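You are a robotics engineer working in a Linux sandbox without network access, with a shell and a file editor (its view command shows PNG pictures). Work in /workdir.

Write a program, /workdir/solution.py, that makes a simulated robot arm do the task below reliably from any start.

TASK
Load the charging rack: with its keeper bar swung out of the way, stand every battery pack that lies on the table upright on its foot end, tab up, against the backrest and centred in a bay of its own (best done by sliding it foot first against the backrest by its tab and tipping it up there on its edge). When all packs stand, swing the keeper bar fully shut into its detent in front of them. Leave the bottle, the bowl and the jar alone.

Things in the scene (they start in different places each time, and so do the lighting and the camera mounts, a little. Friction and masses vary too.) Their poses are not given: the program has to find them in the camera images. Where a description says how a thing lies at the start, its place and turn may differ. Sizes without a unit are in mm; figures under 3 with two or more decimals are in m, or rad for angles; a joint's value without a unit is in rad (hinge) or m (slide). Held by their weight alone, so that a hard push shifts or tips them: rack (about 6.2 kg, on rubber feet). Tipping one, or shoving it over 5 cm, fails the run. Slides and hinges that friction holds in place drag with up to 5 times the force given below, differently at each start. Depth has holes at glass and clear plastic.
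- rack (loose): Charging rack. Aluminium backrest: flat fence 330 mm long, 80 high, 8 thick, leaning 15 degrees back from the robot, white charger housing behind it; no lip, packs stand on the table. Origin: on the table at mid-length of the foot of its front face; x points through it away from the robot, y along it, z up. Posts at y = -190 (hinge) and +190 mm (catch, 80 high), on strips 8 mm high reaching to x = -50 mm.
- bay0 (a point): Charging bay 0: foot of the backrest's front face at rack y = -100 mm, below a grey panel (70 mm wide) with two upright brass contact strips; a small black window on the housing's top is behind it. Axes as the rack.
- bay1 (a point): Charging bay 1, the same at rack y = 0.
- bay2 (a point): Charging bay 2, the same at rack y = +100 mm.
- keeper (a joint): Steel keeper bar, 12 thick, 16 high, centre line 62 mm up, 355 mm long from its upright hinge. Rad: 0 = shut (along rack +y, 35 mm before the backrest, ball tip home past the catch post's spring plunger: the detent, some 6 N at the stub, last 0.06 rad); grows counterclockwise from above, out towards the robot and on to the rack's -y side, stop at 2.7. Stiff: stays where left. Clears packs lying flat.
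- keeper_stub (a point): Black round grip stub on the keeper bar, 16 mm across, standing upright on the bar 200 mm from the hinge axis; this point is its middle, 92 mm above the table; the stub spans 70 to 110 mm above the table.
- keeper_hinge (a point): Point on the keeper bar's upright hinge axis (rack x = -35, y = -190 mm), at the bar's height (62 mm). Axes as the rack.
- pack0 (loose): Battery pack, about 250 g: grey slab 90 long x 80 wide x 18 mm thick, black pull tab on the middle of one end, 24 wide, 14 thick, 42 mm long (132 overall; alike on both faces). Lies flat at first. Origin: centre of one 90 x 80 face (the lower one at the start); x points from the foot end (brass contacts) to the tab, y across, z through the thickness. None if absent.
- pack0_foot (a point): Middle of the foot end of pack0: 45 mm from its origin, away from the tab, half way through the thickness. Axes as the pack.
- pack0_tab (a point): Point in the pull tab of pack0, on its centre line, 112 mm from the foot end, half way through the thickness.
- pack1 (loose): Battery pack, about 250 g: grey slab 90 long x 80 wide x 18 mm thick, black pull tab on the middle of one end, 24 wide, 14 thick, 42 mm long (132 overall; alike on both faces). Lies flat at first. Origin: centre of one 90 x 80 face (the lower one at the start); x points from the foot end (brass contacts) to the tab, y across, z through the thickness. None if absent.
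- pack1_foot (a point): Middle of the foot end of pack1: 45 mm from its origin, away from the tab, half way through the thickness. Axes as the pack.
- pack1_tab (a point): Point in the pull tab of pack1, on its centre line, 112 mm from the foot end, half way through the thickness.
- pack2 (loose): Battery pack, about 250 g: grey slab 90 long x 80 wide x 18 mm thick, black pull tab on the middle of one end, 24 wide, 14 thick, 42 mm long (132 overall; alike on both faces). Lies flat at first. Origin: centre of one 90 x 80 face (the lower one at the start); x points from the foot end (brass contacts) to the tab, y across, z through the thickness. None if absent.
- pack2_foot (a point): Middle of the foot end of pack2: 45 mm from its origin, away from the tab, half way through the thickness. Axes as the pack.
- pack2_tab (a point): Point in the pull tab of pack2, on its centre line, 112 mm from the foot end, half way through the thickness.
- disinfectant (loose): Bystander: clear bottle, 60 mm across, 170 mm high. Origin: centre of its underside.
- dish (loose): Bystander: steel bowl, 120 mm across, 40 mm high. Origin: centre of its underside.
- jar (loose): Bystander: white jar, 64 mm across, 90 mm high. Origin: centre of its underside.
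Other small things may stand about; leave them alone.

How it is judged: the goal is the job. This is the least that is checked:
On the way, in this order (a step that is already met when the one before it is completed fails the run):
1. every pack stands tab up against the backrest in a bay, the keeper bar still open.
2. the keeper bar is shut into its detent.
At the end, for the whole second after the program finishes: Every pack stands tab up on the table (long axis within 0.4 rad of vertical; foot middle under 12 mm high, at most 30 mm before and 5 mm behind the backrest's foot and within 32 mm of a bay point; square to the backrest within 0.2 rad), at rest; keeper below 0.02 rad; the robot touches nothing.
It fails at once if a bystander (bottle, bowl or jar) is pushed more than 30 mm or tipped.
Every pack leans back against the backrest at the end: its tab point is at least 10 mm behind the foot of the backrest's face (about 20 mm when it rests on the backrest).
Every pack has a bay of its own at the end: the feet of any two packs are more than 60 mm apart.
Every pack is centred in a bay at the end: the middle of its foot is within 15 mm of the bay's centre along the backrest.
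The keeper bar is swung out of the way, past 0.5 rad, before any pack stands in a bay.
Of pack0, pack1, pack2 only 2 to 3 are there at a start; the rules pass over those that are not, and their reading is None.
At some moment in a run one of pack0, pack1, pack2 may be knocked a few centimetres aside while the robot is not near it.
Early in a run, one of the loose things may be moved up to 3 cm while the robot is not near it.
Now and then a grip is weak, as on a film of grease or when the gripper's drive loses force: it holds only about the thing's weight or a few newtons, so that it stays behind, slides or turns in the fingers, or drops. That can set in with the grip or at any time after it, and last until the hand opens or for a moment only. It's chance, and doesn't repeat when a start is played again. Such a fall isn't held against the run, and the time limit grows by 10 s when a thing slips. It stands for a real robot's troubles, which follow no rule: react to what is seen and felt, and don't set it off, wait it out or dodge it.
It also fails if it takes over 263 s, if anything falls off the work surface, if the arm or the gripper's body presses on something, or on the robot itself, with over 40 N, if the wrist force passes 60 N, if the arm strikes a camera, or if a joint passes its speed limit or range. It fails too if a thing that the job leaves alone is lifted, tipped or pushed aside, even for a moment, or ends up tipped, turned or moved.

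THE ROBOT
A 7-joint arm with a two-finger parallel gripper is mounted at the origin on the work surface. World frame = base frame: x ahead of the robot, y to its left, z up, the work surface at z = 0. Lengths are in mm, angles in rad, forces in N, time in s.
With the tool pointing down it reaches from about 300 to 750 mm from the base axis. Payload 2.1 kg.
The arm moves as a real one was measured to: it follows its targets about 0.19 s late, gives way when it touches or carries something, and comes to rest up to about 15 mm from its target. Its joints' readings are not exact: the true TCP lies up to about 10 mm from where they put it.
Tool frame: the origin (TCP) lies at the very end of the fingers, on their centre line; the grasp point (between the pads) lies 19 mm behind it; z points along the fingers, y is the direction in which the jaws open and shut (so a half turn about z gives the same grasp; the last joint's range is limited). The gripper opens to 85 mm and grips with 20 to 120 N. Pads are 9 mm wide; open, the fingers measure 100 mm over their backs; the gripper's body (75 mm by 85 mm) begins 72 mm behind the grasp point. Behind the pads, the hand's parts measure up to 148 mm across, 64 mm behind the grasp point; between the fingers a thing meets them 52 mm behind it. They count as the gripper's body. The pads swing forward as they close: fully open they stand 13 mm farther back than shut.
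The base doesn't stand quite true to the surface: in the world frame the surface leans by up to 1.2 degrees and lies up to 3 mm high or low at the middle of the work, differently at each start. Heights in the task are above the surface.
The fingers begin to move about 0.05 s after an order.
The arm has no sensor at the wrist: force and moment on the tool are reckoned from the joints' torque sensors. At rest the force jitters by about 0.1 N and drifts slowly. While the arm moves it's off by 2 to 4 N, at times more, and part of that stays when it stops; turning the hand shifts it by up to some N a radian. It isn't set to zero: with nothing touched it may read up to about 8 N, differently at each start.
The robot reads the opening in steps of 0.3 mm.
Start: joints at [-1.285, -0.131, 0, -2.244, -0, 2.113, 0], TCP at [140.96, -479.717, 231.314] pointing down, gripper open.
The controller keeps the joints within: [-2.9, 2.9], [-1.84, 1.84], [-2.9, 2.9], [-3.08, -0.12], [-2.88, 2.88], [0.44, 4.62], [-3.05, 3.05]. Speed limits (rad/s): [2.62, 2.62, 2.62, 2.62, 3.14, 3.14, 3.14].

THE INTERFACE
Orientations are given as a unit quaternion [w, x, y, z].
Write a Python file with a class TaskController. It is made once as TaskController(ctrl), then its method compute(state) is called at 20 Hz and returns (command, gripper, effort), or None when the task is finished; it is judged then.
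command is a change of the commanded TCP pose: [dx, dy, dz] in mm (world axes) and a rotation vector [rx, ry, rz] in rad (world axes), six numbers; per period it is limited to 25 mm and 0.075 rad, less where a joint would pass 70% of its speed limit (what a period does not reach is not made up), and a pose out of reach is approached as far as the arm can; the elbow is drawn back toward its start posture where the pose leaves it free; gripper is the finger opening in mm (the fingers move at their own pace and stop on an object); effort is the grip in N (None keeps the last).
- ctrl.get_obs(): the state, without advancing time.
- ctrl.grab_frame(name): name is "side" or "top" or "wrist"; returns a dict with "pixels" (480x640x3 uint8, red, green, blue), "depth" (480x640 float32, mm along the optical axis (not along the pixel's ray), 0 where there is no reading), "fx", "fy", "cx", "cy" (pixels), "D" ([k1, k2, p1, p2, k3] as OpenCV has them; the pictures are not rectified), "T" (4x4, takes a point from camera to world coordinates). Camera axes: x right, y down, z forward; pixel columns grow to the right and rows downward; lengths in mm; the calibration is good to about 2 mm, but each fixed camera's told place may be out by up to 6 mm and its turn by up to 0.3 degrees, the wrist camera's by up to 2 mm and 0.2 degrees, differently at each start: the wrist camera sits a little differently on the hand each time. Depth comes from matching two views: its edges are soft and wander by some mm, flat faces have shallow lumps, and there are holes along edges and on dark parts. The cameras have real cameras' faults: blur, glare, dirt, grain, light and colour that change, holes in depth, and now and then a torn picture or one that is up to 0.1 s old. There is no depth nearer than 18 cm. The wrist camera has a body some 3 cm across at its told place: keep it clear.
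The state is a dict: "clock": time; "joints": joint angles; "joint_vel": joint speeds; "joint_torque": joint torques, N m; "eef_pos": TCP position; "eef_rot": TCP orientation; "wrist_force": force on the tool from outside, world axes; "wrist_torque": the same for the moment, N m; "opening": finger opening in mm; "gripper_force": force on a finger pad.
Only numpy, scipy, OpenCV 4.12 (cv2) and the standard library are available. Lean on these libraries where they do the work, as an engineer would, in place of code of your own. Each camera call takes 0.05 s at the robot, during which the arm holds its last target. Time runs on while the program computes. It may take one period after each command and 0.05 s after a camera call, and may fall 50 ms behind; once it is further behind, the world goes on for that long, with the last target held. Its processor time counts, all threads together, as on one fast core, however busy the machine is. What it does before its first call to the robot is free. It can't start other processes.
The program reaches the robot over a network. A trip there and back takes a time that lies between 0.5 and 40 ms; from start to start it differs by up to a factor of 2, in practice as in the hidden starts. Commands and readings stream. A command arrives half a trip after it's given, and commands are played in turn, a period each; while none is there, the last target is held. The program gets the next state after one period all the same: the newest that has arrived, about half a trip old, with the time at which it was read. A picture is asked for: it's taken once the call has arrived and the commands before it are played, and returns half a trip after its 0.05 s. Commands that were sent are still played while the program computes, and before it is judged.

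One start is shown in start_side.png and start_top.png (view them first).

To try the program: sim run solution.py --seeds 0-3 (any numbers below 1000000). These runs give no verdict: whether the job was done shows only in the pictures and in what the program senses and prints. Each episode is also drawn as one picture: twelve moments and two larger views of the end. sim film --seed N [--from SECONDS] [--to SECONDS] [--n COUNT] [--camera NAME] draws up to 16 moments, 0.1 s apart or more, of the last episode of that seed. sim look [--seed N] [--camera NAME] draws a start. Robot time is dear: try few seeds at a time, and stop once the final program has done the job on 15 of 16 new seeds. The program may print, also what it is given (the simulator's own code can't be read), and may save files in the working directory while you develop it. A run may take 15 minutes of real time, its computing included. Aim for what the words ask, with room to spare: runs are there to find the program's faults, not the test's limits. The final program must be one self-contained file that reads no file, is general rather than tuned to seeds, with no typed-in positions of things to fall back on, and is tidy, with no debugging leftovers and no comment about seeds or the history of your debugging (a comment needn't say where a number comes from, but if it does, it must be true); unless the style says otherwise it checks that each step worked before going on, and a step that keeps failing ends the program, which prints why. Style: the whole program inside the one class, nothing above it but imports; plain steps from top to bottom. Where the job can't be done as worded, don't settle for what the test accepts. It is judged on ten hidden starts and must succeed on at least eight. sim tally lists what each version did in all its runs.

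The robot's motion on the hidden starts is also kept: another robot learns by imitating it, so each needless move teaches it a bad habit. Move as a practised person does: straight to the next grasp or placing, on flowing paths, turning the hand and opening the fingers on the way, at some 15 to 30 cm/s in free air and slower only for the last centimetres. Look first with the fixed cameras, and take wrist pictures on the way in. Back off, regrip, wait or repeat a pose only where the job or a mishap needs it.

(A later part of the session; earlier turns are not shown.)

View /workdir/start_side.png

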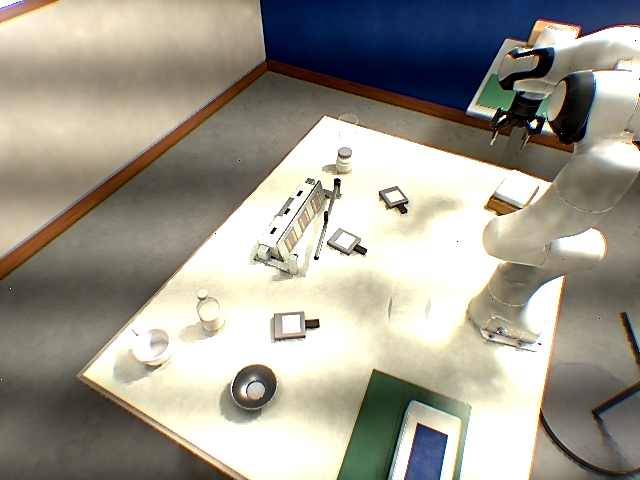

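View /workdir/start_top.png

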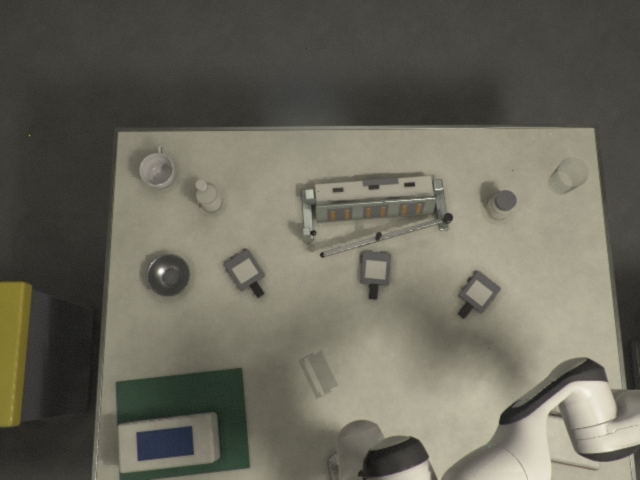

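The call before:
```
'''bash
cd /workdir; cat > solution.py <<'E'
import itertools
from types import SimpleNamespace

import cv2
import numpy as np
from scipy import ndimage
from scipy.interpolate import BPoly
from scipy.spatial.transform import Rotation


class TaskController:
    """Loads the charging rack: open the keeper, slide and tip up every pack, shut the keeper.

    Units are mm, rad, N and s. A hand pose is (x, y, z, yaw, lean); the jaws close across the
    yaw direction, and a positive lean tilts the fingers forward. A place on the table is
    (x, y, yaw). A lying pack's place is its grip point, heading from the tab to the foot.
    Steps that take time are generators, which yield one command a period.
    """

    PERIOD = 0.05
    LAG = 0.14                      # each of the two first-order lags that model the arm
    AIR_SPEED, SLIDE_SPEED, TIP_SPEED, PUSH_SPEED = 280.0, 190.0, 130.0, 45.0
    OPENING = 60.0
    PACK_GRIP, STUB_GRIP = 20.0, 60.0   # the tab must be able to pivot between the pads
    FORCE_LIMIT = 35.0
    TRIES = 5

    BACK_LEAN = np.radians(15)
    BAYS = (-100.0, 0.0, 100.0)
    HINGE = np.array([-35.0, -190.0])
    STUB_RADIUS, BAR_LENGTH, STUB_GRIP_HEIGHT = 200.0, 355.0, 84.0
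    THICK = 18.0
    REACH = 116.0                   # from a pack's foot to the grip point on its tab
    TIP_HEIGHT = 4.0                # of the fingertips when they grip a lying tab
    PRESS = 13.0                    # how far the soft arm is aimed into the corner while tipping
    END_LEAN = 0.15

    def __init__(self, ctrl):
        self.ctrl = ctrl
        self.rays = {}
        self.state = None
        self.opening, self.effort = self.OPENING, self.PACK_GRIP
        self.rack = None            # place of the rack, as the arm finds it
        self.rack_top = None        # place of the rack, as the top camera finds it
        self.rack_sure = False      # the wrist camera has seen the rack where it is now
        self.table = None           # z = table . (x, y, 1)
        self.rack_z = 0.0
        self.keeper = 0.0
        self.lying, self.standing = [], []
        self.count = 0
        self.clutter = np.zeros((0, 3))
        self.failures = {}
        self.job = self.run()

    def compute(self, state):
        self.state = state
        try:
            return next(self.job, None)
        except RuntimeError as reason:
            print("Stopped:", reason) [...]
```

View /workdir/m.png

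```text
0 [679.429  45.433  -0.141] 0.416 goal 1.85 [[440.99, 252.1, 0.0], [477.48, -4.39, -0.01]] (np.int64(0), 100.0) 0.58 0.012
   side [677.     41.     -0.125] [674.623  44.322  -0.137] 0.4286222056038716 [[432.7, 256.7, -0.1], [470.7, 3.6, -0.1]]
1 [660.613 -15.522   0.158] 0.318 goal 2.09 [[428.02, -87.49, -0.23], [343.32, -294.28, -0.67]] (np.int64(0), 0.0) 0.55 0.012
   side [665.    -31.      0.125] [664.477 -27.034   0.121] 0.34421314053646146 [[348.2, -301.0, -0.7], [431.0, -93.8, -0.3]]
2 [678.984 -79.503  -0.135] 0.526 goal 2.1 [[404.74, -210.79, -0.46], [415.94, 375.04, 0.33], [462.88, 53.26, -0.42]] (np.int64(2), 0.0) 0.61 0.019
   side [677.    -79.     -0.125] [679.126 -65.157  -0.118] 0.5327513799957997 [[415.1, 385.1, 0.3], [408.1, -203.3, -0.5], [466.3, 62.6, -0.5]]
3 [698.287  22.83    0.034] 0.81 goal 2.65 [[414.76, 281.11, 0.89], [443.69, -364.58, -0.01], [733.92, 506.63, 0.72]] (np.int64(1), -100.0) 0.49 0.017
   side [695.     23.      0.062] [695.95  -21.994   0.023] 0.6678949334126194 [[410.6, 290.5, 0.8], [441.0, -356.7, -0.0]]
4 [653.679 -37.385  -0.141] 0.313 goal 2.65 [[381.94, -302.68, -1.01], [476.07, 200.96, 0.34], [441.16, -56.01, -0.35]] (np.int64(2), 0.0) 0.45 0.013
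   side [659.    -43.     -0.125] [651.836 -83.422  -0.125] 0.24883565120944667 [[478.9, 207.4, 0.3], [391.6, -301.7, -1.0], [448.4, -51.3, -0.4]]
5 [639.248  89.11   -0.055] 0.777 goal 2.65 [[400.94, -298.26, -0.62], [362.21, 378.97, 0.31], [441.4, 19.38, -0.47]] (np.int64(2), 0.0) 0.46 0.013
   side [641.     83.     -0.062] [639.487  88.104  -0.053] 0.7693460025139444 [[359.8, 386.3, 0.3], [406.2, -290.7, -0.7]]
6 [695.051 -82.008  -0.034] 0.946 goal 2.45 [[517.63, 116.0, 0.84], [469.47, -282.68, -0.38]] (np.int64(1), -100.0) 0.43 0.009
   side [701.    -79.     -0.062] [696.685 -73.721  -0.045] 0.9604806715281505 [[516.5, 125.7, 0.8], [470.0, -269.6, -0.4]]
7 [700.068 -82.93   -0.095] 0.741 goal 1.85 [[453.1, 84.61, 0.56], [371.86, 182.6, 0.44], [390.55, -183.71, -0.45]] (np.int64(2), -100.0) 0.5 0.019
   side [701.    -85.     -0.062] [ 697.286 -126.844   -0.078] 0.6223030194932365 [[370.0, 194.2, 0.4], [391.1, -172.6, -0.5], [451.3, 96.3, 0.5]]
8 [666.698  41.732   0.086] 0.707 goal 2.25 [[364.43, 224.72, 0.22], [392.88, -216.77, -0.67]] (np.int64(0), 100.0) 0.43 0.007
   side [671.     35.      0.062] [666.627  37.73    0.099] 0.7143819168117581 [[359.7, 225.7, 0.2], [389.9, -219.9, -0.7]]
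9 [717.865  58.857   0.09 ] 0.418 goal 2.11 [[381.87, 295.13, 0.26], [533.95, -90.81, 0.5], [392.1, -198.34, -0.06]] (np.int64(1), 0.0) 0.54 0.017
   side [713.     65.      0.062] [713.887  62.053   0.106] 0.42383832828936446 [[374.1, 304.2, 0.2], [389.0, -190.0, -0.2], [530.2, -86.5, 0.5]]
10 [694.409 -26.187  -0.117] 0.273 goal 2.64 [[314.08, 285.04, 0.49], [413.14, -302.61, -0.14], [529.34, 4.57, 0.36]] (np.int64(1), -100.0) 0.47 0.011
   side [695.    -13.     -0.125] [690.996 -16.527  -0.104] 0.26804322232761885 [[309.1, 299.7, 0.4], [413.0, -285.9, -0.2], [526.6, 20.1, 0.3]]
11 [ 613.809 -116.568   -0.14 ] 0.923 goal 2.48 [[491.12, 271.41, 0.32], [421.07, 148.28, -0.06], [316.89, -347.01, -0.84]] (np.int64(1), 0.0) 0.61 0.02
   side [ 629.    -121.      -0.125] [ 628.358 -107.819   -0.141] 0.9421735285717739 [[502.4, 281.8, 0.2], [433.9, 153.4, -0.1], [334.4, -345.3, -0.9]]
[698.287  22.83    0.034] [520.339 -35.215  78.829  -0.728   0.   ]
a [ 444.227 -372.928    3.413    0.042    0.   ] 0.014 0.067 None None
b None 0.006 0.06 [701.515  24.94    0.05 ] [521.864 -35.401  86.74   -0.705   0.   ]
c None 0.005 0.06 [703.506  23.006   0.05 ] [528.096 -34.034  86.513  -0.731   0.   ]
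d [ 444.858 -370.291    3.382    0.049    0.   ] 0.006 0.083 None None
e None 0.006 0.078 None None
```

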